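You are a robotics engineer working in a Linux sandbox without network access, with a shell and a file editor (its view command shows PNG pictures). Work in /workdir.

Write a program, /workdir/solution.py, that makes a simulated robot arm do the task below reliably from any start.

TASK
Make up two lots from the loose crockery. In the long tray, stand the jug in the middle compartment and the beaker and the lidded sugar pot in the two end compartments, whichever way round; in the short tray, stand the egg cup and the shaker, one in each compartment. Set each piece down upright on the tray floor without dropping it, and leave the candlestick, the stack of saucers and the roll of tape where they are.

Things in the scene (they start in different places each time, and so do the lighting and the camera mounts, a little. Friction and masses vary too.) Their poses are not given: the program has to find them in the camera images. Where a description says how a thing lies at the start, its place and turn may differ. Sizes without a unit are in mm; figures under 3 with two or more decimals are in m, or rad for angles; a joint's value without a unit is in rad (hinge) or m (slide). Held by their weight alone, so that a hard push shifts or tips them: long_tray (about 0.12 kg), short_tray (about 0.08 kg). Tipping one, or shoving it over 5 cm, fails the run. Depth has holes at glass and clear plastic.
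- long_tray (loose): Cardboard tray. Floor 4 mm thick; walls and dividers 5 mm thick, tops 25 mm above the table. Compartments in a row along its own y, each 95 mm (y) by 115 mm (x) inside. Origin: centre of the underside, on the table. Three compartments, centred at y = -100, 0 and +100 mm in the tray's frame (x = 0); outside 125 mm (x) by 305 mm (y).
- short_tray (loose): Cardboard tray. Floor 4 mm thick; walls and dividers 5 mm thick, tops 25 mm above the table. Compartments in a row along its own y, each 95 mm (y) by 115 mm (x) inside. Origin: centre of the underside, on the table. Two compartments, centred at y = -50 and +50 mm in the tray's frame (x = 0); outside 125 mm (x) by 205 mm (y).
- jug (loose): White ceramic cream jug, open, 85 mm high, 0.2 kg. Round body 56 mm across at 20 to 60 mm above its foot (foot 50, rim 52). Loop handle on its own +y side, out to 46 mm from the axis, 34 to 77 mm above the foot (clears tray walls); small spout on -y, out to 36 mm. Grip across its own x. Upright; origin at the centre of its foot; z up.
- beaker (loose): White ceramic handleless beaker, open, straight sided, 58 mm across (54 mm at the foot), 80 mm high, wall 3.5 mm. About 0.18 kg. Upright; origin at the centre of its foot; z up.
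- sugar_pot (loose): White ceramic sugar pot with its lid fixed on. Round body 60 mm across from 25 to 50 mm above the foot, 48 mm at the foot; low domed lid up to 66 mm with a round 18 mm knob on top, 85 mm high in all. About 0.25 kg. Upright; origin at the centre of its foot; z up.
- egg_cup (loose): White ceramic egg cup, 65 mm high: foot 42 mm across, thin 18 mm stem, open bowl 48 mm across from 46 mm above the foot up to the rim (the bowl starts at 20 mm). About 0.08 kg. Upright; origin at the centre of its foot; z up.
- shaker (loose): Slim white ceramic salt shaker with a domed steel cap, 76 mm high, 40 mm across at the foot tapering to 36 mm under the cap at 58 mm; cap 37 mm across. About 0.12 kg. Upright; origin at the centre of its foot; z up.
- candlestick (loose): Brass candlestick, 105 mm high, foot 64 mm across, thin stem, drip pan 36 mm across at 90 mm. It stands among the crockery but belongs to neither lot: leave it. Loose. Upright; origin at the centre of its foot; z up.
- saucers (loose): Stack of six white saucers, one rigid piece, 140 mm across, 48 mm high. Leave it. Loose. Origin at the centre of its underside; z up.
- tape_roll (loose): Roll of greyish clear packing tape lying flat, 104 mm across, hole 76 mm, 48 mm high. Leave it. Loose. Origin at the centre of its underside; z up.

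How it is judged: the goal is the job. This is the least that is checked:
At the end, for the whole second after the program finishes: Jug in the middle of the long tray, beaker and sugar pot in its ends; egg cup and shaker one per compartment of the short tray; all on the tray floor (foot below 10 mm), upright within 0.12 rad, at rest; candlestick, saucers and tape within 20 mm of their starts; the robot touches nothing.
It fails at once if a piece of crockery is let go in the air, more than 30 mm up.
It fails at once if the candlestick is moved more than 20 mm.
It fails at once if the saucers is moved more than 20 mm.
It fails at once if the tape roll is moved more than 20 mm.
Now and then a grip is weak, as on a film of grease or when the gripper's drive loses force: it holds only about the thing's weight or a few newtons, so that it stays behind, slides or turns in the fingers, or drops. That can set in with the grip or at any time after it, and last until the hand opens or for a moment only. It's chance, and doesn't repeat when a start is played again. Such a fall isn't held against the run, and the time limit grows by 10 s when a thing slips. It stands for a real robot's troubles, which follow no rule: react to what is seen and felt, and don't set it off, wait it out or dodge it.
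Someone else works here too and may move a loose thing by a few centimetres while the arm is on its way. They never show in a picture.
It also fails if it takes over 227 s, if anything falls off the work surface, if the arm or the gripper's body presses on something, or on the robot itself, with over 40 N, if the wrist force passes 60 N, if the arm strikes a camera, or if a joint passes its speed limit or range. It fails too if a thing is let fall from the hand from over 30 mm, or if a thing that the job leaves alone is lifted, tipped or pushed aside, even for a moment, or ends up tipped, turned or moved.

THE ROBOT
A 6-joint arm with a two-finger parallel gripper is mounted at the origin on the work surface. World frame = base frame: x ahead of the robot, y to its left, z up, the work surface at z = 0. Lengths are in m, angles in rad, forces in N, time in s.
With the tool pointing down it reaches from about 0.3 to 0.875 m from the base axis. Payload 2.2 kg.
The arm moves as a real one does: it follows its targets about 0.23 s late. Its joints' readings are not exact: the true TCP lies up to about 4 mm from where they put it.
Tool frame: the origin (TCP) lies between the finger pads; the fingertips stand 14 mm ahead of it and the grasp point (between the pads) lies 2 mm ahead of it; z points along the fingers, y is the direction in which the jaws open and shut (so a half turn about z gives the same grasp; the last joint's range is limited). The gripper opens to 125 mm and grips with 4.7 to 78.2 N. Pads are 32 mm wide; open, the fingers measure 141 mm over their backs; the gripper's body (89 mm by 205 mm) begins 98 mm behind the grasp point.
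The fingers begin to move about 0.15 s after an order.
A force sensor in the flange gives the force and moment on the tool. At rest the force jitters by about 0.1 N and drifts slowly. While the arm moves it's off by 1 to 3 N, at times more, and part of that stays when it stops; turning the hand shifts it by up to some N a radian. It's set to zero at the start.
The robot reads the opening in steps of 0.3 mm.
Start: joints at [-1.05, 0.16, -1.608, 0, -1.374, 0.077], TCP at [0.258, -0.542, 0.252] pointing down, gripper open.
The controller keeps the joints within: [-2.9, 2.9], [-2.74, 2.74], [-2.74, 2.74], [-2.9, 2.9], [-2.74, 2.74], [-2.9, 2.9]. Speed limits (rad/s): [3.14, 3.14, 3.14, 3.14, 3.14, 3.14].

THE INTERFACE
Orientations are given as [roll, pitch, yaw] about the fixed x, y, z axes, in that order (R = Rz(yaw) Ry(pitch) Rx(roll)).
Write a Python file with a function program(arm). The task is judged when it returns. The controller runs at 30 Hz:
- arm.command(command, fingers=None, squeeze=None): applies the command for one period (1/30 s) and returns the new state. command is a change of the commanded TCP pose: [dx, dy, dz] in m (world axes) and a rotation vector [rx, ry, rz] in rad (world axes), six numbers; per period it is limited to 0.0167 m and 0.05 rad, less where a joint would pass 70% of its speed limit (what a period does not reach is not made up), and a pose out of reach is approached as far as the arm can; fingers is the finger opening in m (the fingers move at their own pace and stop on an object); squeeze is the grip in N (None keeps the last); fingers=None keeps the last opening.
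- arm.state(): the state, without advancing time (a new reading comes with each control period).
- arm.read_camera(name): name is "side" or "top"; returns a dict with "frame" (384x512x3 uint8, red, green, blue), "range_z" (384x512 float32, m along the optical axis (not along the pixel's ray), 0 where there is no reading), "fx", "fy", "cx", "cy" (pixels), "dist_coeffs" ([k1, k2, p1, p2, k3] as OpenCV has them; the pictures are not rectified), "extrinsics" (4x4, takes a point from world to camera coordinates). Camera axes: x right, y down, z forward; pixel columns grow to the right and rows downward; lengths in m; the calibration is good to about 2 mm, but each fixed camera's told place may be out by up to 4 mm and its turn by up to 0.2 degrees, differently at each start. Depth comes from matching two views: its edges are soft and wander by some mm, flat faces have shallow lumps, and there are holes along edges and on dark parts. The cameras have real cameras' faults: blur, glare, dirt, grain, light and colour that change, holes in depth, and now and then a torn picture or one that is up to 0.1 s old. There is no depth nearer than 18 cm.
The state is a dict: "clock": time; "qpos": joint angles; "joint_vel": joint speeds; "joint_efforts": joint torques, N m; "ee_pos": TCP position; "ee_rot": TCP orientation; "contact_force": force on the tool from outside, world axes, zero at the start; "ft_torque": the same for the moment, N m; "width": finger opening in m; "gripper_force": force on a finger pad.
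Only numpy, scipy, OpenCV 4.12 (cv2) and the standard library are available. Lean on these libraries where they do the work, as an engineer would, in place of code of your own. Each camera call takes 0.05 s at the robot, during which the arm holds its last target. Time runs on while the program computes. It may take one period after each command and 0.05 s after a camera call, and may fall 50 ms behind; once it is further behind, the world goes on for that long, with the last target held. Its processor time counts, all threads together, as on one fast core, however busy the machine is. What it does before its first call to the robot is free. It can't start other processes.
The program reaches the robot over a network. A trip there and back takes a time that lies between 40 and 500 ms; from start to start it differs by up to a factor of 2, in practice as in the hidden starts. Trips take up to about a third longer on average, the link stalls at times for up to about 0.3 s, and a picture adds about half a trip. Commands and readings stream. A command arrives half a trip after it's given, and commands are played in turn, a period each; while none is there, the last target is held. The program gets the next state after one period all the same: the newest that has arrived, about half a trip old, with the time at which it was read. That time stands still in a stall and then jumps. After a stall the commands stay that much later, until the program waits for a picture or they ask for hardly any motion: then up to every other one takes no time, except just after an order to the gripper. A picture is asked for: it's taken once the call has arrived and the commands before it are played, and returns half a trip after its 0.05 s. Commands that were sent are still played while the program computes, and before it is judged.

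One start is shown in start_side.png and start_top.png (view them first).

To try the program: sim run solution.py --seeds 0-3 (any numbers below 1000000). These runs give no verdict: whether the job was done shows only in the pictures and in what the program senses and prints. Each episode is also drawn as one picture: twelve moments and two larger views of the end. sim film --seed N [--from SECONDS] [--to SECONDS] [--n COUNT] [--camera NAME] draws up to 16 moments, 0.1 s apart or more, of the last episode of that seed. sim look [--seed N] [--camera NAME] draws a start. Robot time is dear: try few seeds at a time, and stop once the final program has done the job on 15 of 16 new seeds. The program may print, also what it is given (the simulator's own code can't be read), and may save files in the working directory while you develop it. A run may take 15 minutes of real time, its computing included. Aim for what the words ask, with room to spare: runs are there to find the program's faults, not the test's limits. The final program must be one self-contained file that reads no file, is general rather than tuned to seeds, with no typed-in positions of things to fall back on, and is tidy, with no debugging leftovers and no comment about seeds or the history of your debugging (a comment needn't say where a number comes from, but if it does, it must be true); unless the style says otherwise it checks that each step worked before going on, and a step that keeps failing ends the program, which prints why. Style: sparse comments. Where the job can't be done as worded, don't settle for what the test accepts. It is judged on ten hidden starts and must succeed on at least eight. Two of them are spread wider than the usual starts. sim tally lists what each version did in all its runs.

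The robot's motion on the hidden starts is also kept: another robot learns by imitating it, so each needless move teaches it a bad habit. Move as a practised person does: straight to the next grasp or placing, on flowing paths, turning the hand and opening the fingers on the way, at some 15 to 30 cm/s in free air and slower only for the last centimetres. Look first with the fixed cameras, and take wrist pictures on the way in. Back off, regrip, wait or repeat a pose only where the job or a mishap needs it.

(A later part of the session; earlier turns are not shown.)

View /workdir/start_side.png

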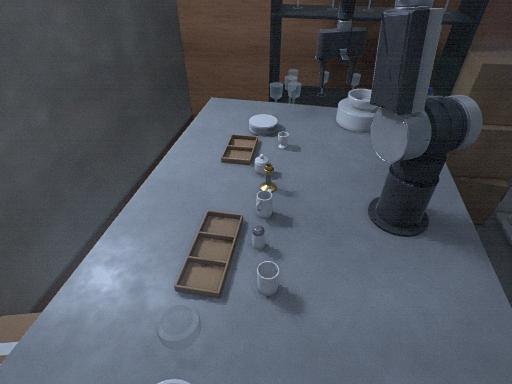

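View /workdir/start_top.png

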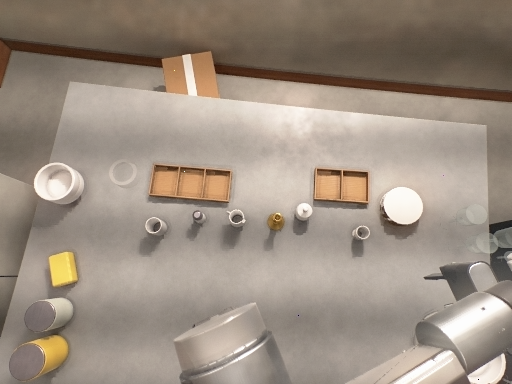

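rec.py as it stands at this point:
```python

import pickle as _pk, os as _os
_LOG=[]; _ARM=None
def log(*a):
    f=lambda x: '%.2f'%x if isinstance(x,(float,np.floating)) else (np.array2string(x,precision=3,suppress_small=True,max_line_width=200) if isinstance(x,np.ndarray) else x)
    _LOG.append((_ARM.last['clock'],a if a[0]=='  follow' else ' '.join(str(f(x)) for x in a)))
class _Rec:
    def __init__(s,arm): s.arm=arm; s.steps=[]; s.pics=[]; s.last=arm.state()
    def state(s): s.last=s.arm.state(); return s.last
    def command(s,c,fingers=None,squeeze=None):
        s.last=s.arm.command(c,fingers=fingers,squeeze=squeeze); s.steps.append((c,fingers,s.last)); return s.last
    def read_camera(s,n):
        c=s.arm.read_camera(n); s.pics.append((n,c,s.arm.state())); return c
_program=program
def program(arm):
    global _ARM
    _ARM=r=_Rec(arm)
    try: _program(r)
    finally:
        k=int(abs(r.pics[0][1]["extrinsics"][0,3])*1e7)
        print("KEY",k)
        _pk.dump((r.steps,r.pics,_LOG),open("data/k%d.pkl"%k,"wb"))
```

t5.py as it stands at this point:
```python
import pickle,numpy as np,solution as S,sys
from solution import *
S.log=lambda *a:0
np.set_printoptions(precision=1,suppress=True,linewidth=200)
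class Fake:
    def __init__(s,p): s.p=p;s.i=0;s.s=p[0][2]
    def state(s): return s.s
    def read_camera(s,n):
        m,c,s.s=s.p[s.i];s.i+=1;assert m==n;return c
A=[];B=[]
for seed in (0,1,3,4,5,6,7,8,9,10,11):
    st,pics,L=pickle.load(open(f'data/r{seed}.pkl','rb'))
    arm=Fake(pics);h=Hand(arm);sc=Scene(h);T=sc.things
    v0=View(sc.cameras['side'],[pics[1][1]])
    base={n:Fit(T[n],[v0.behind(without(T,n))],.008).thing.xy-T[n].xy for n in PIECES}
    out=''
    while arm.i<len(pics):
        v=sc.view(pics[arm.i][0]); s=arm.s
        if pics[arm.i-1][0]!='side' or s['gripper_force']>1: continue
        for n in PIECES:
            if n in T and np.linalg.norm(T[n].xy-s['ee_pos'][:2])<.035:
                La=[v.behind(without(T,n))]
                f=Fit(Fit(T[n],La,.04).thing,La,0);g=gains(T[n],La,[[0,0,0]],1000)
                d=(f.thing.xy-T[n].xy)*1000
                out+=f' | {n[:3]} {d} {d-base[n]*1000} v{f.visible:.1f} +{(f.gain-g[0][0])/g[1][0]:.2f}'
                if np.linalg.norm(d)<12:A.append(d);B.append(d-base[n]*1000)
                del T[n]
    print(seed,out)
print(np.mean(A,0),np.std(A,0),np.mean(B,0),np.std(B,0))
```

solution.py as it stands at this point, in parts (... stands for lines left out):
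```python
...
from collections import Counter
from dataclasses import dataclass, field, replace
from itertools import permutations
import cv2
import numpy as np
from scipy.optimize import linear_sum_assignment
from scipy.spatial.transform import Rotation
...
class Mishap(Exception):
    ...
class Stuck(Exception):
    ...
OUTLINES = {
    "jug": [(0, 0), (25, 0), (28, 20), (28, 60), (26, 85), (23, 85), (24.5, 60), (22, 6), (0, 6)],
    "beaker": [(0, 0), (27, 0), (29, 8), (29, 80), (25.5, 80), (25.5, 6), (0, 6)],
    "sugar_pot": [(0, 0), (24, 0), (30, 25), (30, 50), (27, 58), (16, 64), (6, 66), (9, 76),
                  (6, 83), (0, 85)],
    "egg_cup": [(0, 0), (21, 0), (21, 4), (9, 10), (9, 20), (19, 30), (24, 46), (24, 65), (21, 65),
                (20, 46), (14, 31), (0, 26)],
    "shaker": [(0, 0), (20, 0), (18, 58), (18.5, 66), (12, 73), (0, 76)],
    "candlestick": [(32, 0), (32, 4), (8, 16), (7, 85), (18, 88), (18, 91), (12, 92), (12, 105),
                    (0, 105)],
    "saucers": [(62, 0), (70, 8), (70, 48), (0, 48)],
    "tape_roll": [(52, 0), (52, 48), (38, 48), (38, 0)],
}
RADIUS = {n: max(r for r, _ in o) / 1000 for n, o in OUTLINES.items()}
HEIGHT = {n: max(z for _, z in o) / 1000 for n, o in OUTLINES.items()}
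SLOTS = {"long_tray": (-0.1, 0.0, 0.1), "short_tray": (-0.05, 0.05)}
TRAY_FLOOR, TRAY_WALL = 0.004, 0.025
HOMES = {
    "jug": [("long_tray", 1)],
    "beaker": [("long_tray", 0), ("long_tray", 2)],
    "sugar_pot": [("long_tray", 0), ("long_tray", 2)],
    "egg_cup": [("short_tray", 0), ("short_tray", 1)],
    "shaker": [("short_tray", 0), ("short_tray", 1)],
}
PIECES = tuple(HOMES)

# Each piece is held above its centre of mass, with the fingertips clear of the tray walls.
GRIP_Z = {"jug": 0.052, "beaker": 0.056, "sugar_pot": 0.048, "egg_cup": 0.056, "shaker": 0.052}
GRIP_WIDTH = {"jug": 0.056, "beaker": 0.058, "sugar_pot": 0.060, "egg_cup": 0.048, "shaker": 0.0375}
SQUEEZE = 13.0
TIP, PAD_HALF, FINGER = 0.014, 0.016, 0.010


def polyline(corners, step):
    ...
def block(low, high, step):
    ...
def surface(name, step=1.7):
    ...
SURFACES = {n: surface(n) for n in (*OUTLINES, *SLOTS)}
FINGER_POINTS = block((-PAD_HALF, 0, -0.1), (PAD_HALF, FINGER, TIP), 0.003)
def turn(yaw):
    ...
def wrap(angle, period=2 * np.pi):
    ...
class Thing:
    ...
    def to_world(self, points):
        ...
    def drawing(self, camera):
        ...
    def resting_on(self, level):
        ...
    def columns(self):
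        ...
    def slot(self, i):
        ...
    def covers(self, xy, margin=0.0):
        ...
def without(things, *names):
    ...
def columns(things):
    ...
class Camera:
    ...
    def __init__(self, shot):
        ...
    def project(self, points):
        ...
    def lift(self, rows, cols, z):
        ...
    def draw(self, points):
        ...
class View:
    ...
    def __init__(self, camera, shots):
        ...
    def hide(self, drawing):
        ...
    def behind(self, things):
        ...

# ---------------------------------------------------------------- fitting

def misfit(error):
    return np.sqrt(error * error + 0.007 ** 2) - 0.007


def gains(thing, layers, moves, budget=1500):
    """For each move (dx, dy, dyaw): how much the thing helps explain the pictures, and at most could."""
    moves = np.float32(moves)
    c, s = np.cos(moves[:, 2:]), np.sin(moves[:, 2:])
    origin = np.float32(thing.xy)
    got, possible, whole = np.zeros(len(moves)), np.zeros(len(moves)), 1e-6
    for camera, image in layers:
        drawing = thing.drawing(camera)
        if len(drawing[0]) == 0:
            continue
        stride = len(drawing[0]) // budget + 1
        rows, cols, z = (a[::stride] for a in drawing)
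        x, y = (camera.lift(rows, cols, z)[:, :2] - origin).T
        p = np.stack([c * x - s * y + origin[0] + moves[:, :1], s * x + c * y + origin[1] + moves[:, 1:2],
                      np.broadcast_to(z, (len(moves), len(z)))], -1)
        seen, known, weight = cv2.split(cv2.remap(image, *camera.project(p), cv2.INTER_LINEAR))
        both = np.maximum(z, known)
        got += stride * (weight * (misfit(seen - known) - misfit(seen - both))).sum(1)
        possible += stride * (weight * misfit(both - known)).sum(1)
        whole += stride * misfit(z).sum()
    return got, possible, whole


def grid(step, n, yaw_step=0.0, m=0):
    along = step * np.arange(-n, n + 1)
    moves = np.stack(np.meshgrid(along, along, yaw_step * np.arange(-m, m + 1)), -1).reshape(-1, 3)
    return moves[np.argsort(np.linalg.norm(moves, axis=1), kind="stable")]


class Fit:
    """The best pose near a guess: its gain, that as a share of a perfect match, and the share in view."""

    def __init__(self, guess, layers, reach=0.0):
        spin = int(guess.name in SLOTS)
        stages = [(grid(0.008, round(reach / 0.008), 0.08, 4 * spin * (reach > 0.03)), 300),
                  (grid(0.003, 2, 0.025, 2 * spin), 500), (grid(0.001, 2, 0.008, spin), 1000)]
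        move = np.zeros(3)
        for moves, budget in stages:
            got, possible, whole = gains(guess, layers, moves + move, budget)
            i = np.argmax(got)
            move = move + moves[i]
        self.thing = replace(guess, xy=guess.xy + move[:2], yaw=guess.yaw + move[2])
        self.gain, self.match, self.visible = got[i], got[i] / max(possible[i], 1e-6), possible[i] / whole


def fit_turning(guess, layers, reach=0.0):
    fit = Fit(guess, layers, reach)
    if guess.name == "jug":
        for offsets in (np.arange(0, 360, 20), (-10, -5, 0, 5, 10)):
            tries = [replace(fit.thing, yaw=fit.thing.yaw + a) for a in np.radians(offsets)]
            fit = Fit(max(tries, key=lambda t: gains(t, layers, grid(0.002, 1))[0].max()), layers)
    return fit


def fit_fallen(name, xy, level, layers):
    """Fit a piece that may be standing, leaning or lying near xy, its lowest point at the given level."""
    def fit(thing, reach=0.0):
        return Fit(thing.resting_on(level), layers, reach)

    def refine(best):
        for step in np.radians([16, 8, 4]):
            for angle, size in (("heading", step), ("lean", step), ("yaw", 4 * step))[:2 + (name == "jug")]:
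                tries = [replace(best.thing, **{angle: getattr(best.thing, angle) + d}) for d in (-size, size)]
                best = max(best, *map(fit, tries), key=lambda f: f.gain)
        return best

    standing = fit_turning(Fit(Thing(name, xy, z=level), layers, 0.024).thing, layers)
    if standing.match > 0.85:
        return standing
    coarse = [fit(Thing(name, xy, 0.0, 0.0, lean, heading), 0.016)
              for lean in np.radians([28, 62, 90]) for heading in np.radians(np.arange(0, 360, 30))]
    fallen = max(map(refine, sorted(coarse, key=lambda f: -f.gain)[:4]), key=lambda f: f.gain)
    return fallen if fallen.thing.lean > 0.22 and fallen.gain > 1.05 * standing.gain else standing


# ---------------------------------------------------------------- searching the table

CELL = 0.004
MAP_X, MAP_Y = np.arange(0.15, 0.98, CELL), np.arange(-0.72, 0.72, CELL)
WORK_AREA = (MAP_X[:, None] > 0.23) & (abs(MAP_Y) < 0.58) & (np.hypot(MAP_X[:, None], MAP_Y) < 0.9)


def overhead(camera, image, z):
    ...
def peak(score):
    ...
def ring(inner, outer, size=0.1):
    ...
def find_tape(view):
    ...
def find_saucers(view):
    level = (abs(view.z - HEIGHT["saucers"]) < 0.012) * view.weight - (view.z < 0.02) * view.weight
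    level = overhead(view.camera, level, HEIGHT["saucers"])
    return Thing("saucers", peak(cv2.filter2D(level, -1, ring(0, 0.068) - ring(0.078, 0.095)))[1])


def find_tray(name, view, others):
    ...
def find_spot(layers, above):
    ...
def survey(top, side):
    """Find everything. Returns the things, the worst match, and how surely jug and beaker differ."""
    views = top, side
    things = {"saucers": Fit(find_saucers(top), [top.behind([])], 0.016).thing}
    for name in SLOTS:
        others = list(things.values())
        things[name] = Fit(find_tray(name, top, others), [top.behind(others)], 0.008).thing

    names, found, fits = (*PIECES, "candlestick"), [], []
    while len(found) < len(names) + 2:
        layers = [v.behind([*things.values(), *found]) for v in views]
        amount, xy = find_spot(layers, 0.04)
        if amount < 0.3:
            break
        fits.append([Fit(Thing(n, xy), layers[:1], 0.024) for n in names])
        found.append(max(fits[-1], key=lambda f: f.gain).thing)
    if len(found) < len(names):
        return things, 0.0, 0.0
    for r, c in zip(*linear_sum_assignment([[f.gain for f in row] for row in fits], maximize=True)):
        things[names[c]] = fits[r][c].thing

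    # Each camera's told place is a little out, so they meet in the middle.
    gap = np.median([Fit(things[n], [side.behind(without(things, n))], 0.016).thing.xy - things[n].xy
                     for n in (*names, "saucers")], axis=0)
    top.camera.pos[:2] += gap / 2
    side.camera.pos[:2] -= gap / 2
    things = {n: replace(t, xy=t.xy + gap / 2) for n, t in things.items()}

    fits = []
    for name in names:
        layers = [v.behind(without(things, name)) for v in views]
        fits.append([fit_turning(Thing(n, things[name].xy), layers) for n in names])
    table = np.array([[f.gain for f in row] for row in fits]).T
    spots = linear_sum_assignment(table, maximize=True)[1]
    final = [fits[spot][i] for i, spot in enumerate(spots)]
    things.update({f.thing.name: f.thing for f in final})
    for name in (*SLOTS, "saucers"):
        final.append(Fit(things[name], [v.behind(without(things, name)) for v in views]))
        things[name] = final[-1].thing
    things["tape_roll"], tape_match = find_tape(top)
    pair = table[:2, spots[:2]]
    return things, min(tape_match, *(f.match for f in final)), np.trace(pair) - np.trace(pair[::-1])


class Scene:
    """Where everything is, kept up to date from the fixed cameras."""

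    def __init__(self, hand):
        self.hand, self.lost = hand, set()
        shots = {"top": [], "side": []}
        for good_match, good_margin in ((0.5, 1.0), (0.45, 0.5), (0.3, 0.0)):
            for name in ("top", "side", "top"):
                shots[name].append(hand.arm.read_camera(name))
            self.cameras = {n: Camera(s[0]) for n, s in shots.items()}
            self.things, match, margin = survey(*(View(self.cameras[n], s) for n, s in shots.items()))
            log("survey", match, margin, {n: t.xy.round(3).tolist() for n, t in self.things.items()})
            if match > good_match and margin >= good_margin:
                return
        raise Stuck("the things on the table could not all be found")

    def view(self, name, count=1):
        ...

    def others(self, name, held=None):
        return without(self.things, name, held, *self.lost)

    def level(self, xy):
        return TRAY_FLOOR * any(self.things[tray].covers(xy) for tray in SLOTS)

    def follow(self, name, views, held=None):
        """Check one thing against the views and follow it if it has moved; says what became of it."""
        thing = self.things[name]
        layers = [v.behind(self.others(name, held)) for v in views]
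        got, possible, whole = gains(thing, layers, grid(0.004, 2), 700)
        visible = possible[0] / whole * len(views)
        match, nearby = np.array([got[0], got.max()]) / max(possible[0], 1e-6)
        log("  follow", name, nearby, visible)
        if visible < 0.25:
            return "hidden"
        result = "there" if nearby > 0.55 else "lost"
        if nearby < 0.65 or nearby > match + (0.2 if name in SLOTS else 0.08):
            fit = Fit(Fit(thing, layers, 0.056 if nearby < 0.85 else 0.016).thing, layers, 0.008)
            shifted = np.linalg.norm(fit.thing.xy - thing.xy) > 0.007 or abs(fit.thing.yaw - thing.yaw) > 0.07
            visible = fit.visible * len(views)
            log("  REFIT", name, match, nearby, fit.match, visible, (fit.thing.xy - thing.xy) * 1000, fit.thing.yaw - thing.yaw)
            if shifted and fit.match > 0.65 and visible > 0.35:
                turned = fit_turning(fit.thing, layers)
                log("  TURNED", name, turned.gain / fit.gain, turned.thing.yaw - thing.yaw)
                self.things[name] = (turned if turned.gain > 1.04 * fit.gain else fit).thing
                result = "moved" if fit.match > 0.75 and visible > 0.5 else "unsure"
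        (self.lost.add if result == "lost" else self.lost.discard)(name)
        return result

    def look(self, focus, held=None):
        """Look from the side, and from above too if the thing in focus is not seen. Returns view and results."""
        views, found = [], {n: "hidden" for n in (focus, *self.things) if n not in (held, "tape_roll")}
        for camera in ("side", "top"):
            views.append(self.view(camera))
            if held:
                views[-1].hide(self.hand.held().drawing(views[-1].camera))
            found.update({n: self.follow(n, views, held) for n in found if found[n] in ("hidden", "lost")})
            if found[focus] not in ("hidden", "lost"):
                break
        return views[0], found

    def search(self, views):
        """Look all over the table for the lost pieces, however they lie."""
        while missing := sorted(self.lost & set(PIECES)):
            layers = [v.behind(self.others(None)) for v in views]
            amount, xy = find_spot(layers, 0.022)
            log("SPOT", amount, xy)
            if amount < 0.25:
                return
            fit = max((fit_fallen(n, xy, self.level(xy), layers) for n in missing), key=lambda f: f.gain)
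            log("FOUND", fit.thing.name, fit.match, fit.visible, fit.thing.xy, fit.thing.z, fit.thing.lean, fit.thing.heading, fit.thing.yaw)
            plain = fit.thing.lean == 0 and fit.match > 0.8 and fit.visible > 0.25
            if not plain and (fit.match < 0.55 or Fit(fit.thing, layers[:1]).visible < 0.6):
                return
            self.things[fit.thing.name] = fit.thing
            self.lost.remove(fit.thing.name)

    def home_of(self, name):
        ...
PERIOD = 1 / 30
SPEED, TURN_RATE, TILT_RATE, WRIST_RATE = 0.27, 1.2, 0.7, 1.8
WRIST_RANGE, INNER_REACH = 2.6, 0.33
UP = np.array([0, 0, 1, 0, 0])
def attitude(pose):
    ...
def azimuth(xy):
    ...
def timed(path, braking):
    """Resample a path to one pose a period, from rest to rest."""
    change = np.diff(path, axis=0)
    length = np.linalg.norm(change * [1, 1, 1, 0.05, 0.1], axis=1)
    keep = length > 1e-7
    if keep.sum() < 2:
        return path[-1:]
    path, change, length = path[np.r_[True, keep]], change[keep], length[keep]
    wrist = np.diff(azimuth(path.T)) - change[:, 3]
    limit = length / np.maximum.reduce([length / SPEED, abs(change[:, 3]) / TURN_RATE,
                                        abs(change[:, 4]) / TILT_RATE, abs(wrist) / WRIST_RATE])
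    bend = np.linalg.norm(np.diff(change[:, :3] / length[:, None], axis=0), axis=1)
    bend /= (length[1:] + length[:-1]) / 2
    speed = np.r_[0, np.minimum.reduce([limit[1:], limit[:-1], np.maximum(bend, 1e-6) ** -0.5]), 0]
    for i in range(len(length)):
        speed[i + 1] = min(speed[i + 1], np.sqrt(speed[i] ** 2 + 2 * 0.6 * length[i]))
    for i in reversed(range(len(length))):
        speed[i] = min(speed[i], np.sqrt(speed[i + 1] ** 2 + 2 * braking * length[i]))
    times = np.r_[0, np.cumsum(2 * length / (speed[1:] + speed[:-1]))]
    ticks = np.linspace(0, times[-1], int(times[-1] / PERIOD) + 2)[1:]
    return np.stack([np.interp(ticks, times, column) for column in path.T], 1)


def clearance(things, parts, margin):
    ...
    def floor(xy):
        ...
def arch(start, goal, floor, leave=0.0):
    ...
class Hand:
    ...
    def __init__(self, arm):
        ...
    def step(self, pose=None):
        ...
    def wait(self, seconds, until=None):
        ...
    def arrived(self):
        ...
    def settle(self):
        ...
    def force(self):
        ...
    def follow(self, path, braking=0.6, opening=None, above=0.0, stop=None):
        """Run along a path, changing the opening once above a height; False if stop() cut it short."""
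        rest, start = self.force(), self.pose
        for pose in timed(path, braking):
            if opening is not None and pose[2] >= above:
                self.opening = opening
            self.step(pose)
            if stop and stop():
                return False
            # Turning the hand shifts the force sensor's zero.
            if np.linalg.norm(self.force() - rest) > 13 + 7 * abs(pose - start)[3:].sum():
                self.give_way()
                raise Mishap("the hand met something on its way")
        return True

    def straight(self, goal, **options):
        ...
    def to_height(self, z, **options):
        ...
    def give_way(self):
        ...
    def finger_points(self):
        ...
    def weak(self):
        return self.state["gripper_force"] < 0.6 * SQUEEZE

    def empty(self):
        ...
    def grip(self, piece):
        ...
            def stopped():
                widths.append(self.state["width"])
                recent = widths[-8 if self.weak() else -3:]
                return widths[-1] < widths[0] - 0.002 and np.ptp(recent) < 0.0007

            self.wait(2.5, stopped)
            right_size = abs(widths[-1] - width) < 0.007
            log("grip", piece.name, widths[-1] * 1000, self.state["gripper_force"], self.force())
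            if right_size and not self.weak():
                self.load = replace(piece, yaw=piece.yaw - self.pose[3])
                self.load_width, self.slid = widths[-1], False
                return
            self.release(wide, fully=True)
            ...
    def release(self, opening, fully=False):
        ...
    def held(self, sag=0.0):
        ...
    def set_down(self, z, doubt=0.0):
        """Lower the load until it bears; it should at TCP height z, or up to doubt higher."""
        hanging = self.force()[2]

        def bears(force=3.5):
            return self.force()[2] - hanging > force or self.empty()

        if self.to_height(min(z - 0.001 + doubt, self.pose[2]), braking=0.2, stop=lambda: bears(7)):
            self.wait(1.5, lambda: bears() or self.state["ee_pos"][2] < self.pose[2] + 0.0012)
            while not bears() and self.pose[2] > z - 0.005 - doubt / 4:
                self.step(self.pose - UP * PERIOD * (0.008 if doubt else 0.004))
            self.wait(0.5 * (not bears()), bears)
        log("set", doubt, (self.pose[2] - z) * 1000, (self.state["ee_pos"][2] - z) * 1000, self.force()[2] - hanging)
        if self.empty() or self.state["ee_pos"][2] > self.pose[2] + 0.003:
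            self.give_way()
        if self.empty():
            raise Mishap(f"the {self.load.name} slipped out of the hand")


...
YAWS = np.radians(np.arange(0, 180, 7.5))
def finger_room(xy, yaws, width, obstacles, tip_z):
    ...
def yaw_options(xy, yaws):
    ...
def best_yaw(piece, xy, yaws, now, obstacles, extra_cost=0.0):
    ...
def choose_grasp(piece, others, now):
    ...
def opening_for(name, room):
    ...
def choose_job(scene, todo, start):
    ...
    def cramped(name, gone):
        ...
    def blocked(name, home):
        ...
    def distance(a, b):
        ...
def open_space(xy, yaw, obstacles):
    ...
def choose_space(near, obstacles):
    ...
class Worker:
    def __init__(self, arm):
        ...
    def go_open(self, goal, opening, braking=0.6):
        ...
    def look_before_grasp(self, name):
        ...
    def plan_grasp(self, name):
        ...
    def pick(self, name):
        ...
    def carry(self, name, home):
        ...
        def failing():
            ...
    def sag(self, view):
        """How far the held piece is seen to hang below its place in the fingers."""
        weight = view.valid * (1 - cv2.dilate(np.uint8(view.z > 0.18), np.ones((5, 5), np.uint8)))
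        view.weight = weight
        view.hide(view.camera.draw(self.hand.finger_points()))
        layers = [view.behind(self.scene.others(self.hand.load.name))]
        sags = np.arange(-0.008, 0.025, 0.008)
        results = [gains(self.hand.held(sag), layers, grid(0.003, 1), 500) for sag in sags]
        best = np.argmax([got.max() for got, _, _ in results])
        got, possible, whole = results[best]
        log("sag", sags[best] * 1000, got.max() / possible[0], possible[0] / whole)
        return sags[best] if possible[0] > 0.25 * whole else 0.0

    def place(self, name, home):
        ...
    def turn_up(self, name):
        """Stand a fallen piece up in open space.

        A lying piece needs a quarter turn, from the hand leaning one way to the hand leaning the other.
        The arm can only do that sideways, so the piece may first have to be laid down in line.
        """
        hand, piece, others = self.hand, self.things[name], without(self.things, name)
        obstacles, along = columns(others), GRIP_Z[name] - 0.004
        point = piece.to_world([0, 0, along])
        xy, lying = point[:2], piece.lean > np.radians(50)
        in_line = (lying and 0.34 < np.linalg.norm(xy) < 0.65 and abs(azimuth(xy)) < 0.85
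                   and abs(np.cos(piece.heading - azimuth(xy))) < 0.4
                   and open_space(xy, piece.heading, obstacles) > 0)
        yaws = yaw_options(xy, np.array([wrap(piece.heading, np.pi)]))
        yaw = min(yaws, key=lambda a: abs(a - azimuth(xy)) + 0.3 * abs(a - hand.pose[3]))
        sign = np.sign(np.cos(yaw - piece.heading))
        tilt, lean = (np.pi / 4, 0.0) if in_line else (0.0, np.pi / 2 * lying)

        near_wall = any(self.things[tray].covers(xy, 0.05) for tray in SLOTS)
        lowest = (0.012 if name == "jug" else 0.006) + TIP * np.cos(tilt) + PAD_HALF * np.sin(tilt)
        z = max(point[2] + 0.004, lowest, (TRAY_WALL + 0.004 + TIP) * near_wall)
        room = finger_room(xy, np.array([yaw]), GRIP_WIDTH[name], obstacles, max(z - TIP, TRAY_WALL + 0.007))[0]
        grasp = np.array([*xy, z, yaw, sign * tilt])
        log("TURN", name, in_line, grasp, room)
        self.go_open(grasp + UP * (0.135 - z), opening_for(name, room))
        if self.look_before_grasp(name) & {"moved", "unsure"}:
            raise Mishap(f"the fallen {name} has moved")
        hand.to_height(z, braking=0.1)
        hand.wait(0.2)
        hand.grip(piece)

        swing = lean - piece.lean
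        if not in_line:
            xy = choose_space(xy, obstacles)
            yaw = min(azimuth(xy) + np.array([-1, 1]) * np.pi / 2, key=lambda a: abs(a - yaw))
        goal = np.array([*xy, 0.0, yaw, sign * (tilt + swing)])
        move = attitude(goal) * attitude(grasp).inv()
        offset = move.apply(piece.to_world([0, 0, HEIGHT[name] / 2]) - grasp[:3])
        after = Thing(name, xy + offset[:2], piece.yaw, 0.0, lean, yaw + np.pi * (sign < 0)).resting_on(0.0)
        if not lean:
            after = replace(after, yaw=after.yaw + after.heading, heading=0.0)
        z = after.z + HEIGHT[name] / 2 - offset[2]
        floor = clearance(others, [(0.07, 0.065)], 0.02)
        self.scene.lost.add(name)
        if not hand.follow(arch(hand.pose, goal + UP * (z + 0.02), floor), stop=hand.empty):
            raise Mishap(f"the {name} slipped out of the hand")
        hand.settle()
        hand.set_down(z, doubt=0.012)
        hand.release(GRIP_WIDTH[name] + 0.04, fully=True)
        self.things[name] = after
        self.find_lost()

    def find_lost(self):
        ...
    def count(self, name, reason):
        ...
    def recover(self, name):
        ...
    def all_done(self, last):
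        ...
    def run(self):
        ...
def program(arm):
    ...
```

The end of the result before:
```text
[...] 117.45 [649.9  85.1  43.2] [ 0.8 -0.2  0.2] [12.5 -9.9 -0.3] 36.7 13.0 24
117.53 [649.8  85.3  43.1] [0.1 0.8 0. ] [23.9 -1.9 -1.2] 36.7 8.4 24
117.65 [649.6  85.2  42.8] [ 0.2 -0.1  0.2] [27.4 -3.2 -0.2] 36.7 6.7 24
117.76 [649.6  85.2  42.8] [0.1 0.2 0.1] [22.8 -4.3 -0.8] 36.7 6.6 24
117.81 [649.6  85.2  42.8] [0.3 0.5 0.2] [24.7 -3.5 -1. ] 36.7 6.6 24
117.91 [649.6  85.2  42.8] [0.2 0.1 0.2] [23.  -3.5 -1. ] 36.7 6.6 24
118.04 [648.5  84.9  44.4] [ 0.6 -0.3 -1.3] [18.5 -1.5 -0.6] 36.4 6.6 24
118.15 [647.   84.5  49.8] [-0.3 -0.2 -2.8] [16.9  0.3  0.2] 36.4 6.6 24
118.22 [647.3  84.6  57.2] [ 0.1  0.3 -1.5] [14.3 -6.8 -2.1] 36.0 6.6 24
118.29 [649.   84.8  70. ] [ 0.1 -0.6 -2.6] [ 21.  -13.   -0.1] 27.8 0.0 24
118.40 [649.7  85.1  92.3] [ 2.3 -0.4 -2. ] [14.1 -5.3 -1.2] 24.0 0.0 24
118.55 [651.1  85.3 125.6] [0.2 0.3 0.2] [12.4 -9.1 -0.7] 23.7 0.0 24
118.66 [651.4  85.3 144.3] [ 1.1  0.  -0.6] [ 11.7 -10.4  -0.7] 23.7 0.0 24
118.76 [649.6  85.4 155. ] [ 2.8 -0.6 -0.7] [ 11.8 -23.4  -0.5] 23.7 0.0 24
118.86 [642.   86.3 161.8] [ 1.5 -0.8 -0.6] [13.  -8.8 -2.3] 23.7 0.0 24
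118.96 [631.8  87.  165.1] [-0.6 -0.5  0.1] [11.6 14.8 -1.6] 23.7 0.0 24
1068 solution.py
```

```bash
cd /workdir; export OMP_NUM_THREADS=1 OPENBLAS_NUM_THREADS=1; rm data/r13.pkl
python3 - <<'E'
s=open('rec.py').read()
s=s.replace('_pk.dump((r.steps,r.pics,_LOG)','_pk.dump((r.steps,[(n,{**c,"frame":None,"range_z":(np.clip(c["range_z"],0,6)*1e4).astype(np.uint16)},t) for n,c,t in r.pics],_LOG)')
open('rec.py','w').write(s)
E
cat > t6.py <<'E'
import pickle,numpy as np,solution as S,sys,time
from solution import *
S.log=lambda *a:0
np.set_printoptions(precision=2,suppress=True,linewidth=200)
class Fake:
    def __init__(s,p): s.p=p;s.i=0;s.s=p[0][2]
    def state(s): return s.s
    def read_camera(s,n):
        m,c,s.s=s.p[s.i];s.i+=1;assert m==n;return c
def err(t,L):
    e=p=0
    for cam,im in L:
        r,c,z=t.drawing(cam);seen,known,w=im[r,c].T;b=np.maximum(z,known)
        e+=(w*misfit(seen-b)).sum();p+=(w*misfit(b-known)).sum()
    return e/max(p,1e-6)
E_={n:[] for n in PIECES}
for seed in (0,1,5,6,7,9,10,11):
    st,pics,L=pickle.load(open(f'data/r{seed}.pkl','rb'))
    arm=Fake(pics);h=Hand(arm);sc=Scene(h);T=sc.things
    while arm.i<len(pics):
        v=sc.view(pics[arm.i][0]); s=arm.s
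        if pics[arm.i-1][0]!='side' or s['gripper_force']>1: continue
        for n in PIECES:
            if n in T:
                La=[v.behind(without(T,n))];f=Fit(T[n],La)
                if f.visible>.25:E_[n].append(err(f.thing,La))
        for n in PIECES:
            if n in T and np.linalg.norm(T[n].xy-s['ee_pos'][:2])<.035: del T[n]
for n in E_: print(n,np.sort(E_[n]))
st,pics,L=pickle.load(open(f'data/r14.pkl','rb'))
arm=Fake(pics);h=Hand(arm);sc=Scene(h);T=sc.things
T['jug']=Thing('jug',np.array([.536,-.237]),T['jug'].yaw,.004);T['sugar_pot']=Thing('sugar_pot',np.array([.537,-.14]),0,0,1.57,.17).resting_on(.004)
for n in ('shaker','egg_cup','beaker'): del T[n]
V=[]
for i,p in enumerate(pics):
    if p[2]['clock']>68:
        arm.i=i;v=sc.view(p[0]);La=[v.behind(T.values())];f=Fit(Thing('beaker',np.array([.53,-.332]),0,.004),La,.008)
        print(p[0],'%.0f m%.2f v%.2f e%.2f'%(p[2]['clock'],f.match,f.visible,err(f.thing,La)),end=' | ')
        if p[2]['clock']<71:V.append(La[0])
src=open('solution.py').read()
t=time.process_time()
exec(src[src.index('def fit_fallen'):src.index('# ---------------------------------------------------------------- searching')].replace('> 0.85','> 5').replace('    return fallen if','    print(standing.gain,fallen.gain,fallen.thing.lean)\n    return fallen if'))
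f=fit_fallen('beaker',np.array([.522,-.328]),.004,V[1:]);print(f.match,f.visible,f.thing.heading,f.thing.xy,time.process_time()-t)
for seed in (0,5,9):
    st,pics,L=pickle.load(open(f'data/r{seed}.pkl','rb'))
    arm=Fake(pics);h=Hand(arm);sc=Scene(h);T=sc.things
    vs=[View(sc.cameras[pics[i][0]],[pics[i][1]]) for i in (0,1)]
    for n in PIECES: print(n,end=' ');fit_fallen(n,T[n].xy,0,[v.behind(without(T,n)) for v in vs])
E
python3 t6.py
```

```text
jug [0.03 0.03 0.04 0.04 0.04 0.05 0.05 0.05 0.05 0.05 0.05 0.05 0.07 0.07 0.07 0.07 0.08 0.09 0.1  0.1  0.12 0.29 0.42]
beaker [0.04 0.04 0.04 0.04 0.04 0.04 0.04 0.05 0.05 0.05 0.05 0.06 0.06 0.06 0.06 0.06 0.06 0.06 0.07 0.07 0.07 0.07 0.1 ]
sugar_pot [0.03 0.03 0.03 0.03 0.03 0.03 0.03 0.03 0.04 0.04 0.04 0.04 0.04 0.04 0.05 0.05 0.05 0.05 0.06 0.06 0.06 0.06 0.06 0.07 0.08 0.08]
egg_cup [0.04 0.04 0.05 0.05 0.05 0.05 0.05 0.06 0.06 0.07 0.07 0.07 0.07 0.08 0.09 0.1  0.1 ]
shaker [0.02 0.02 0.03 0.03 0.04 0.04 0.05 0.05 0.06 0.06 0.06 0.06 0.07 0.08 0.08 0.08 0.08 0.09 0.1  0.1  0.1  0.12 0.14 0.18 0.19 0.27]
top 69 m0.96 v0.76 e0.56 | top 70 m0.95 v0.78 e0.44 | side 71 m0.83 v0.35 e0.35 | side 73 m0.79 v0.30 e0.25 | top 86 m0.00 v0.00 e0.00 | top 87 m0.00 v0.00 e0.00 | side 88 m0.91 v0.34 e0.34 | side 90 m0.95 v0.01 e0.36 | top 102 m0.00 v0.00 e0.00 | top 103 m0.00 v0.00 e0.00 | side 104 m0.90 v0.34 e0.38 | side 106 m0.00 v0.00 e0.00 | side 111 m0.84 v0.03 e2.51 | side 115 m0.89 v0.36 e0.36 | top 123 m0.00 v0.00 e0.00 | top 123 m0.00 v0.00 e0.00 | side 124 m0.93 v0.32 e0.39 | side 127 m0.84 v0.37 e0.36 | top 140 m0.00 v0.00 e0.00 | top 140 m0.00 v0.00 e0.00 | side 141 m0.89 v0.32 e0.33 | side 144 m0.00 v0.00 e0.00 | top 158 m0.00 v0.00 e0.00 | top 159 m0.00 v0.00 e0.00 | side 159 m0.91 v0.34 e0.37 | side 162 m0.00 v0.00 e0.00 | side 166 m0.86 v0.36 e0.33 | side 169 m0.86 v0.35 e0.32 | 12.493666887283325 17.712246894836426 1.2915436464758039
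0.9767983120039883 0.6487866422308354 2.478367537831948 [ 0.53 -0.33] 0.2463921589999991
jug 24.051888465881348 24.078332901000977 1.3877787807814457e-17
beaker 29.82645273208618 30.005967140197754 1.3877787807814457e-17
sugar_pot 36.34297275543213 36.41006278991699 0.0698131700797732
egg_cup 9.56465482711792 9.602128505706787 0.0698131700797732
shaker 8.907361030578613 8.957299709320068 1.3877787807814457e-17
jug 17.745617866516113 17.833776473999023 1.3877787807814457e-17
beaker 17.310219764709473 17.613868713378906 0.0698131700797732
sugar_pot 29.417892456054688 27.622910499572754 1.9896753472735356
egg_cup 13.427484035491943 13.493186950683594 1.3877787807814457e-17
shaker 13.984693050384521 14.016021728515625 1.3877787807814457e-17
jug 20.278902053833008 20.314577102661133 1.3877787807814457e-17
beaker 10.773324489593506 10.79630184173584 0.0698131700797732
sugar_pot 23.023284912109375 23.26663589477539 0.0698131700797732
egg_cup 7.916456699371338 7.966637849807739 1.3877787807814457e-17
shaker 17.431078910827637 17.87964630126953 0.1396263401595464
```

```bash
cd /workdir; export OMP_NUM_THREADS=1 OPENBLAS_NUM_THREADS=1; python3 - <<'E'
s=open('solution.py').read()
def sub(a,b,new):
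    global s
    i=s.index(a); j=s.index(b,i) if b else len(s)
    s=s[:i]+new+s[j:]
sub("def gains(","def grid(",'''def compare(thing, layers, moves, budget=1500):
    """Try a thing against the pictures at each of some moves (dx, dy, dyaw).

    For each: the misfit it explains (gain), how well it matches (1 at best), and the share of it in view.
    """
    moves = np.float32(moves)
    c, s = np.cos(moves[:, 2:]), np.sin(moves[:, 2:])
    origin = np.float32(thing.xy)
    gain, left, possible, whole = np.zeros((4, len(moves)))
    for camera, image in layers:
        drawing = thing.drawing(camera)
        if len(drawing[0]) == 0:
            continue
        stride = len(drawing[0]) // budget + 1
        rows, cols, z = (a[::stride] for a in drawing)
        x, y = (camera.lift(rows, cols, z)[:, :2] - origin).T
        p = np.stack([c * x - s * y + origin[0] + moves[:, :1], s * x + c * y + origin[1] + moves[:, 1:2],
                      np.broadcast_to(z, (len(moves), len(z)))], -1)
        seen, known, weight = cv2.split(cv2.remap(image, *camera.project(p), cv2.INTER_LINEAR))
        both = np.maximum(z, known)
        weight = weight * stride * (z > known)
        residue = (weight * misfit(seen - both)).sum(1)
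        gain += (weight * misfit(seen - known)).sum(1) - residue
        left += residue
        possible += (weight * misfit(both - known)).sum(1)
        whole += stride * misfit(z).sum() / len(layers)
    return gain, 1 - (left + 1e-6) / (possible + 1e-6), possible / (whole + 1e-6)


''')
s=s.replace('''got, possible, whole = gains(guess, layers, moves + move, budget)
            i = np.argmax(got)''','''gain, match, visible = compare(guess, layers, moves + move, budget)
            i = np.argmax(gain)''')
s=s.replace("got[i], got[i] / max(possible[i], 1e-6), possible[i] / whole","gain[i], match[i], visible[i]")
s=s.replace('"""The best pose near a guess: its gain, that as a share of a perfect match, and the share in view."""','"""The best pose within reach of a guess, and how it compares."""')
s=s.replace("gains(t, layers","compare(t, layers")
s=s.replace('''    if standing.match > 0.85:
        return standing
''','').replace("fallen.thing.lean > 0.22 and fallen.gain > 1.05","fallen.thing.lean > 0.25 and fallen.gain > 1.02")
sub("        got, possible, whole = gains(thing, layers, grid(0.004","        (self.lost.add",'''        gain, match, visible = compare(thing, layers, grid(0.004, 2), 700)
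        best, good = np.argmax(gain), GOOD_MATCH[name in SLOTS]
        log("  follow", name, match[best], visible[0], match[0])
        if visible[0] < 0.25:
            return "hidden"
        result = "there" if match[best] > good else "lost"
        if result == "lost" or match[best] > match[0] + (0.15 if name in SLOTS else 0.06):
            fit = Fit(Fit(thing, layers, 0.056 if match[best] < 0.85 else 0.016).thing, layers, 0.008)
            shifted = np.linalg.norm(fit.thing.xy - thing.xy) > 0.007 or abs(fit.thing.yaw - thing.yaw) > 0.07
            log("  REFIT", name, match[0], match[best], fit.match, fit.visible, (fit.thing.xy - thing.xy) * 1000, fit.thing.yaw - thing.yaw)
            if shifted or result == "lost":
                fit = max(fit, fit_turning(fit.thing, layers), key=lambda f: f.gain * (1.04 if f is fit else 1))
                if fit.match > good and fit.visible > 0.35:
                    self.things[name] = fit.thing
                    result = "moved" if fit.match > good + 0.08 and fit.visible > 0.5 else "unsure"
''')
s=s.replace("class Scene:","GOOD_MATCH = 0.75, 0.45  # for crockery and for the low, thin-walled trays\n\n\nclass Scene:")
s=s.replace("fit.match > 0.8 and fit.visible > 0.25","fit.match > 0.85 and fit.visible > 0.5").replace("fit.match < 0.55 or Fit(fit.thing, layers[:1]).visible < 0.6","fit.match < 0.65 or Fit(fit.thing, layers[:1]).visible < 0.55")
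sub("        results = [gains(","    def place",'''        tries = [[a[0] for a in compare(self.hand.held(sag), layers, grid(0, 0), 800)] for sag in sags]
        best = np.argmax([gain for gain, _, _ in tries])
        log("sag", sags[best] * 1000, *tries[best])
        return sags[best] if tries[best][2] > 0.25 else 0.0

''')
s=s.replace('< 0.6 * SQUEEZE','< 0.8 * SQUEEZE')
open('solution.py','w').write(s)
E
cat > t7.py <<'E'
import pickle,numpy as np,solution as S,sys,time
from solution import *
from collections import defaultdict
M=defaultdict(list)
def log(*a):
    if a[0]=='  follow':
        if a[3]>.25: M[a[1]].append(a[2])
    elif a[0]=='survey': print('survey %.2f %.2f'%a[1:3])
    else: print('%.1f'%arm.s['clock'],*[x if isinstance(x,str) else np.round(x,2) for x in a])
S.log=log
np.set_printoptions(precision=2,suppress=True,linewidth=200)
class Fake:
    def __init__(s,p): s.p=p;s.i=0;s.s=p[0][2]
    def state(s): return s.s
    def read_camera(s,n):
        m,c,s.s=s.p[s.i];s.i+=1;assert m==n
        if c['range_z'].dtype==np.uint16: c['range_z']=np.float32(c['range_z']/1e4)
        return c
for seed in sys.argv[1:]:
    print('==',seed)
    st,pics,L=pickle.load(open(f'data/r{seed}.pkl','rb'))
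    arm=Fake(pics);h=Hand(arm);sc=Scene(h);T=sc.things;cur=None
    while arm.i<len(pics):
        v=sc.view(pics[arm.i][0]); s=arm.s;held=None
        if s['gripper_force']>1:
            held=cur;h.load=replace(T[cur],yaw=tw);v.hide(h.held().drawing(v.camera))
        for n in T:
            if n not in (held,'tape_roll'):
                r=sc.follow(n,[v],held)
                if r not in('there','hidden'):print('   ',n,r)
        if held: T[cur]=replace(h.held(),z=.004)
        else:
            cur=min(PIECES,key=lambda n:np.linalg.norm(T[n].xy-s['ee_pos'][:2]));tw=T[cur].yaw-s['ee_rot'][2]
for n in M: print(n,np.sort(M[n])[:12],np.median(M[n]).round(2),len(M[n]))
E
python3 t7.py 0 1 2 3 5 6 7 8 10 11
```

```text
== 0
survey 0.83 3.62
14.6   REFIT jug 0.85 0.92 0.94 0.49 [-4.  2.] 0.0
28.8   REFIT jug 0.82 0.89 0.9 0.6 [6. 1.] 0.0
28.8   REFIT egg_cup 0.88 0.94 0.95 0.66 [1. 5.] 0.0
34.5   REFIT jug 0.85 0.92 0.92 0.7 [5. 0.] 0.0
40.1   REFIT jug 0.83 0.93 0.93 0.69 [ 7. -2.] 0.0
    jug moved
44.7   REFIT candlestick 0.8 0.86 0.86 0.76 [1. 7.] 0.0
    candlestick moved
49.1   REFIT egg_cup 0.85 0.92 0.92 0.7 [1. 6.] 0.0
52.9   REFIT candlestick 0.77 0.83 0.83 0.66 [-3. -6.] 0.0
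53.5   REFIT beaker 0.72 0.91 0.92 0.79 [ 7. -3.] 0.0
    beaker moved
53.5   REFIT egg_cup 0.77 0.88 0.89 0.61 [ 4. -4.] 0.0
== 1
survey 0.84 4.31
43.9   REFIT shaker 0.85 0.93 0.93 0.72 [4. 0.] 0.0
54.0   REFIT egg_cup 0.79 0.9 0.92 0.75 [ 2. -6.] 0.0
== 2
survey 0.83 0.88
survey 0.87 1.41
14.8   REFIT jug 0.21 0.36 0.81 0.06 [ 20. -19.] 0.0
    jug lost
19.6   REFIT jug 0.39 0.65 0.93 0.87 [19. -9.] 0.0
    jug moved
30.0   REFIT shaker 0.77 0.91 0.92 0.68 [3. 7.] 0.0
    shaker moved
59.8   REFIT egg_cup 0.84 0.94 0.96 0.68 [5. 1.] 0.0
60.4   REFIT jug 0.79 0.89 0.89 0.44 [-3.  0.] 0.0
60.4   REFIT shaker 0.8 0.91 0.93 0.76 [ 2. -5.] 0.0
== 3
survey 0.81 3.44
8.0   REFIT candlestick 0.71 0.83 0.81 0.83 [-3.  1.] 0.0
12.0   REFIT beaker 0.86 0.94 0.94 0.78 [ 6. -3.] 0.0
17.2   REFIT candlestick 0.73 0.72 0.74 0.79 [-1. -3.] 0.0
    candlestick lost
21.4   REFIT jug 0.32 0.59 0.96 0.91 [-13.  20.] 0.0
    jug moved
21.4   REFIT egg_cup 0.77 0.96 0.95 0.71 [-3.  7.] 0.0
    egg_cup moved
38.7   REFIT shaker 0.83 0.92 0.93 0.73 [ 5. -3.] 0.0
48.2   REFIT egg_cup 0.8 0.88 0.9 0.74 [ 4. -2.] 0.0
48.2   REFIT shaker 0.83 0.95 0.96 0.79 [5. 0.] 0.0
== 5
survey 0.83 2.56
27.9   REFIT candlestick 0.8 0.87 0.88 0.76 [1. 8.] 0.0
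    candlestick moved
32.8   REFIT shaker 0.87 0.94 0.95 0.76 [-1. -4.] 0.0
32.8   REFIT beaker 0.86 0.94 0.94 0.31 [ 5. -2.] 0.0
51.4   REFIT shaker 0.79 0.9 0.9 0.83 [-2. -4.] 0.0
51.4   REFIT egg_cup 0.83 0.9 0.92 0.81 [ 2. -3.] 0.0
51.4   REFIT candlestick 0.56 0.83 0.86 0.81 [ -1. -10.] 0.0
    candlestick moved
== 6
survey 0.85 4.57
4.4   REFIT egg_cup 0.8 0.92 0.92 0.86 [-5.  3.] 0.0
40.4   REFIT shaker 0.75 0.88 0.9 0.66 [-6. -5.] 0.0
    shaker moved
49.2   REFIT egg_cup 0.84 0.93 0.93 0.68 [-3. -4.] 0.0
49.8   REFIT shaker 0.63 0.89 0.9 0.83 [7. 5.] 0.0
    shaker moved
== 7
survey 0.83 3.36
13.7   REFIT jug 0.87 0.94 0.94 0.35 [2. 5.] 0.0
17.4   REFIT jug 0.85 0.94 0.94 0.68 [4. 7.] 0.0
    jug moved
22.1   REFIT egg_cup 0.83 0.96 0.96 0.73 [3. 3.] 0.0
26.6   REFIT candlestick 0.83 0.9 0.9 0.73 [ 3. -1.] 0.0
31.1   REFIT shaker 0.69 0.93 0.95 0.76 [6. 3.] 0.0
31.1   REFIT egg_cup 0.82 0.94 0.96 0.75 [2. 5.] 0.0
35.9   REFIT shaker 0.61 0.9 0.91 0.73 [7. 4.] 0.0
    shaker moved
35.9   REFIT candlestick 0.76 0.85 0.86 0.8 [3. 3.] 0.0
35.9   REFIT egg_cup 0.8 0.92 0.93 0.69 [3. 4.] 0.0
40.1   REFIT sugar_pot 0.76 0.92 0.92 0.71 [10. -2.] 0.0
    sugar_pot moved
40.1   REFIT egg_cup 0.8 0.93 0.94 0.73 [2. 5.] 0.0
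44.5   REFIT egg_cup 0.79 0.89 0.92 0.77 [2. 5.] 0.0
47.8   REFIT egg_cup 0.82 0.93 0.95 0.71 [1. 5.] 0.0
48.4   REFIT sugar_pot 0.8 0.92 0.93 0.87 [-3.  5.] 0.0
48.4   REFIT shaker 0.84 0.92 0.93 0.85 [-1.  3.] 0.0
== 8
survey 0.83 6.40
4.3   REFIT jug 0.78 0.96 0.97 0.85 [8. 9.] 0.0
    jug moved
4.3   REFIT candlestick 0.83 0.9 0.9 0.89 [0. 5.] 0.0
9.7   REFIT candlestick 0.79 0.89 0.91 0.82 [-1.  9.] 0.0
    candlestick moved
13.9   REFIT jug 0.61 0.82 0.95 0.77 [-6. 17.] 0.0
    jug moved
22.7   REFIT sugar_pot 0.9 0.96 0.95 0.77 [-4. -1.] 0.0
31.7   REFIT beaker 0.89 0.96 0.95 0.7 [-3. -2.] 0.0
40.1   REFIT beaker 0.88 0.95 0.96 0.68 [-3. -3.] 0.0
44.2   REFIT beaker 0.87 0.94 0.96 0.69 [-4. -2.] 0.0
== 10
survey 0.81 3.56
20.3   REFIT candlestick 0.83 0.89 0.88 0.91 [0. 4.] 0.0
24.6   REFIT candlestick 0.8 0.89 0.92 0.9 [-2.  4.] 0.0
29.1   REFIT candlestick 0.8 0.88 0.89 0.91 [-1.  4.] 0.0
33.9   REFIT candlestick 0.83 0.92 0.91 0.95 [0. 4.] 0.0
33.9   REFIT shaker 0.74 0.85 0.87 0.72 [  2. -12.] 0.0
    shaker moved
39.3   REFIT candlestick 0.79 0.88 0.89 0.86 [0. 5.] 0.0
48.0   REFIT candlestick 0.78 0.85 0.87 0.92 [-1.  4.] 0.0
48.0   REFIT shaker 0.84 0.92 0.92 0.71 [-2.  6.] 0.0
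51.5   REFIT candlestick 0.8 0.88 0.9 0.86 [-1.  4.] 0.0
== 11
survey 0.86 2.80
26.0   REFIT egg_cup 0.85 0.95 0.97 0.68 [-6.  4.] 0.0
    egg_cup moved
44.9   REFIT egg_cup 0.88 0.95 0.93 0.62 [ 4. -5.] 0.0
55.1   REFIT sugar_pot 0.89 0.96 0.96 0.83 [-4. -1.] 0.0
saucers [0.91 0.91 0.93 0.93 0.93 0.93 0.93 0.94 0.94 0.94 0.94 0.94] 0.97 109
long_tray [0.62 0.63 0.65 0.66 0.67 0.68 0.68 0.69 0.7  0.7  0.73 0.75] 0.84 115
short_tray [0.6  0.61 0.62 0.67 0.68 0.69 0.7  0.7  0.7  0.71 0.72 0.72] 0.83 115
sugar_pot [0.76 0.89 0.9  0.91 0.91 0.91 0.91 0.92 0.92 0.92 0.92 0.92] 0.95 100
beaker [0.84 0.85 0.86 0.89 0.91 0.91 0.91 0.91 0.91 0.92 0.92 0.92] 0.95 97
jug [0.36 0.59 0.65 0.8  0.82 0.83 0.85 0.87 0.87 0.88 0.88 0.89] 0.94 100
shaker [0.8  0.85 0.86 0.86 0.88 0.88 0.88 0.88 0.88 0.89 0.89 0.89] 0.92 102
egg_cup [0.82 0.83 0.86 0.87 0.87 0.88 0.88 0.88 0.88 0.89 0.89 0.89] 0.93 99
candlestick [0.72 0.75 0.78 0.8  0.8  0.8  0.81 0.81 0.81 0.81 0.81 0.82] 0.86 108
```

```bash
cd /workdir; export OMP_NUM_THREADS=1 OPENBLAS_NUM_THREADS=1; python3 - <<'E'
s=open('solution.py').read()
def sub(a,b,new):
    global s
    i=s.index(a); j=s.index(b,i) if b else len(s)
    s=s[:i]+new+s[j:]
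def rep(a,b):
    global s
    assert a in s,a
    s=s.replace(a,b)
rep("GOOD_MATCH = 0.75, 0.45  # for crockery and for the low, thin-walled trays\n\n\n","")
sub("    def follow(self, name, views","    def look(",'''    def follow(self, name, views, held=None, least=0.012):
        """Check a thing against the views and follow any shift over the least; says what became of it."""
        thing, tray = self.things[name], name in SLOTS
        layers = [v.behind(self.others(name, held)) for v in views]
        gain, match, visible = compare(thing, layers, grid(0.004, 2), 700)
        best, good = np.argmax(gain), 0.5 if tray else 0.73
        log("  follow", name, match[best], visible[0], match[0])
        if visible[0] < 0.25:
            return "lost" if name in self.lost else "hidden"
        result = "there" if match[best] > good or name in BYSTANDERS else "lost"
        if match[best] < good or match[best] > match[0] + 0.06:
            fit = Fit(Fit(thing, layers, 0.056 if match[best] < 0.85 else 0.016).thing, layers, 0.008)
            shifted = np.linalg.norm(fit.thing.xy - thing.xy) > least or abs(fit.thing.yaw - thing.yaw) > 0.08
            log("  REFIT", name, match[0], match[best], fit.match, fit.visible, (fit.thing.xy - thing.xy) * 1000, fit.thing.yaw - thing.yaw)
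            if shifted or result == "lost":
                turned = fit_turning(fit.thing, layers)
                fit = turned if turned.gain > 1.04 * fit.gain else fit
                if fit.match > good and fit.visible > 0.35:
                    self.things[name] = fit.thing
                    result = "moved" if fit.match > good + 0.1 and fit.visible > 0.5 else "unsure"
        (self.lost.add if result == "lost" else self.lost.discard)(name)
        return result

''')
rep('''            found.update({n: self.follow(n, views, held) for n in found if found[n] in ("hidden", "lost")})
''','''            for name in found:
                if found[name] in ("hidden", "lost"):
                    found[name] = self.follow(name, views, held, 0.008 if name == focus else 0.012)
''')
rep('PIECES = tuple(HOMES)\n','PIECES = tuple(HOMES)\nBYSTANDERS = "candlestick", "saucers", "tape_roll"\n')
rep('''    level = overhead(view.camera, level, HEIGHT["saucers"])
''','''    level = overhead(view.camera, level, HEIGHT["saucers"]) * (MAP_X[:, None] > 0.28)
''')
rep("min(tape_match, *(f.match","min(tape_match + 0.2, *(f.match")
rep("((0.5, 1.0), (0.45, 0.5), (0.3, 0.0))","((0.6, 1.0), (0.5, 0.5), (0.3, 0.0))")
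rep("abs(wrist) / WRIST_RATE","(abs(wrist) + 1.5 * abs(change[:, 4])) / WRIST_RATE")
rep('''        for pose in timed(path, braking):
            if opening is not None and pose[2] >= above:
                self.opening = opening
''','''        poses = timed(path, braking)
        cue = min(np.argmax(poses[:, 2] >= above) + 4, len(poses) - 1)  # the arm lags more than the fingers
        for i, pose in enumerate(poses):
            if opening and i == cue:
                self.opening = opening
''')
rep('''self.load_width, self.slid = widths[-1], False
''','''self.load_width, self.slid = widths[-1], False
                self.settle()
''')
sub("        if self.to_height(min(z - 0.001","        log(\"set\"",'''        def spent():  # in a weak grip the load slides instead of bearing
            return self.pose[2] < z - (0.0005 if self.weak() else 0.005)

        if self.to_height(min(z - 0.001 + doubt, self.pose[2]), braking=0.2, stop=lambda: bears(7)):
            self.wait(1.5, lambda: bears() or self.state["ee_pos"][2] < self.pose[2] + 0.0012)
            while not bears() and not spent():
                self.step(self.pose - UP * PERIOD * (0.009 if doubt else 0.004))
            if not bears():
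                self.wait(0.6, lambda: bears() or self.state["ee_pos"][2] < self.pose[2] + 0.0012)
''')
rep("hand.set_down(z, doubt=0.012)","hand.set_down(z - 0.004, doubt=0.017)")
open('solution.py','w').write(s)
s=open('t7.py').read()
s=s.replace("    else: print('%.1f'","    elif 0: print('%.1f'").replace("        for n in T:\n","""        for n in (SLOTS if held else [min(PIECES,key=lambda n:np.linalg.norm(T[n].xy-s['ee_pos'][:2]))]):
            o=T[n]
            if held and not o.covers(s['ee_pos'][:2]): continue
            if sc.follow(n,[v],held,.008)!='there': continue
            for k in range(4):
                a=rng.uniform(0,7);d=rng.uniform(.014,.045)
                T[n]=replace(o,xy=o.xy+d*turn(a)[:,0],yaw=o.yaw+rng.uniform(-.2,.2));t0=time.process_time()
                r=sc.follow(n,[v],held,.008);sc.lost.clear();R[n in SLOTS,r].append((np.linalg.norm(T[n].xy-o.xy)*1000,time.process_time()-t0))
            T[n]=o
        for n in T:
""").replace("M=default","rng=np.random.default_rng(0);R=defaultdict(list);M=default")
s+="\nfor k in R: print(k,len(R[k]),np.sort(np.array(R[k])[:,0])[-12:],np.mean(R[k],0))\n"
open('t8.py','w').write(s)
E
python3 t8.py 0 1 2 3 5 6 7 8 10 11 | grep -v -e survey
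```

```text
== 0
== 1
== 2
    jug lost
    jug moved
== 3
    jug moved
== 5
== 6
== 7
== 8
    jug moved
== 10
    shaker moved
== 11
egg_cup [0.01 0.01 0.05 0.08 0.1  0.11 0.11 0.12 0.14 0.17 0.17 0.18] 0.92 154
saucers [0.91 0.91 0.93 0.93 0.93 0.93 0.93 0.94 0.94 0.94 0.94 0.94] 0.97 109
long_tray [0.08 0.11 0.12 0.12 0.12 0.13 0.13 0.15 0.16 0.17 0.17 0.18] 0.75 265
short_tray [0.13 0.22 0.23 0.23 0.25 0.28 0.29 0.29 0.29 0.3  0.31 0.31] 0.78 215
sugar_pot [0.04 0.05 0.08 0.09 0.09 0.11 0.14 0.16 0.17 0.2  0.22 0.23] 0.94 155
beaker [0.04 0.1  0.14 0.18 0.19 0.19 0.19 0.2  0.2  0.2  0.21 0.21] 0.93 172
jug [0.17 0.23 0.23 0.24 0.3  0.31 0.34 0.34 0.36 0.36 0.36 0.38] 0.92 168
shaker [-0.37 -0.16 -0.14 -0.02 -0.01  0.02  0.04  0.05  0.06  0.09  0.12  0.14] 0.9 167
candlestick [0.72 0.75 0.78 0.8  0.8  0.8  0.8  0.81 0.81 0.81 0.81 0.81] 0.86 108
(False, 'moved') 229 [5.37 5.4  5.4  5.44 5.48 5.63 5.7  5.84 5.88 5.92 6.58 7.31] [2.41 0.01]
(True, 'moved') 191 [4.4  4.41 4.48 4.54 4.58 4.65 4.72 5.13 5.32 5.48 6.01 6.07] [1.72 0.04]
(False, 'unsure') 14 [1.73 1.94 2.02 2.03 2.17 3.51 3.62 3.68 4.77 5.2  5.34 6.53] [3.23 0.02]
(False, 'hidden') 3 [14.12 30.29 37.33] [27.25  0.  ]
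(False, 'lost') 10 [15.42 18.66 21.15 28.26 30.41 31.02 33.23 39.81 41.17 43.59] [30.27  0.01]
(True, 'unsure') 7 [2.48 2.7  3.35 4.31 5.04 5.24 5.58] [4.1  0.04]
(True, 'there') 2 [16.21 18.29] [17.25  0.  ]
```

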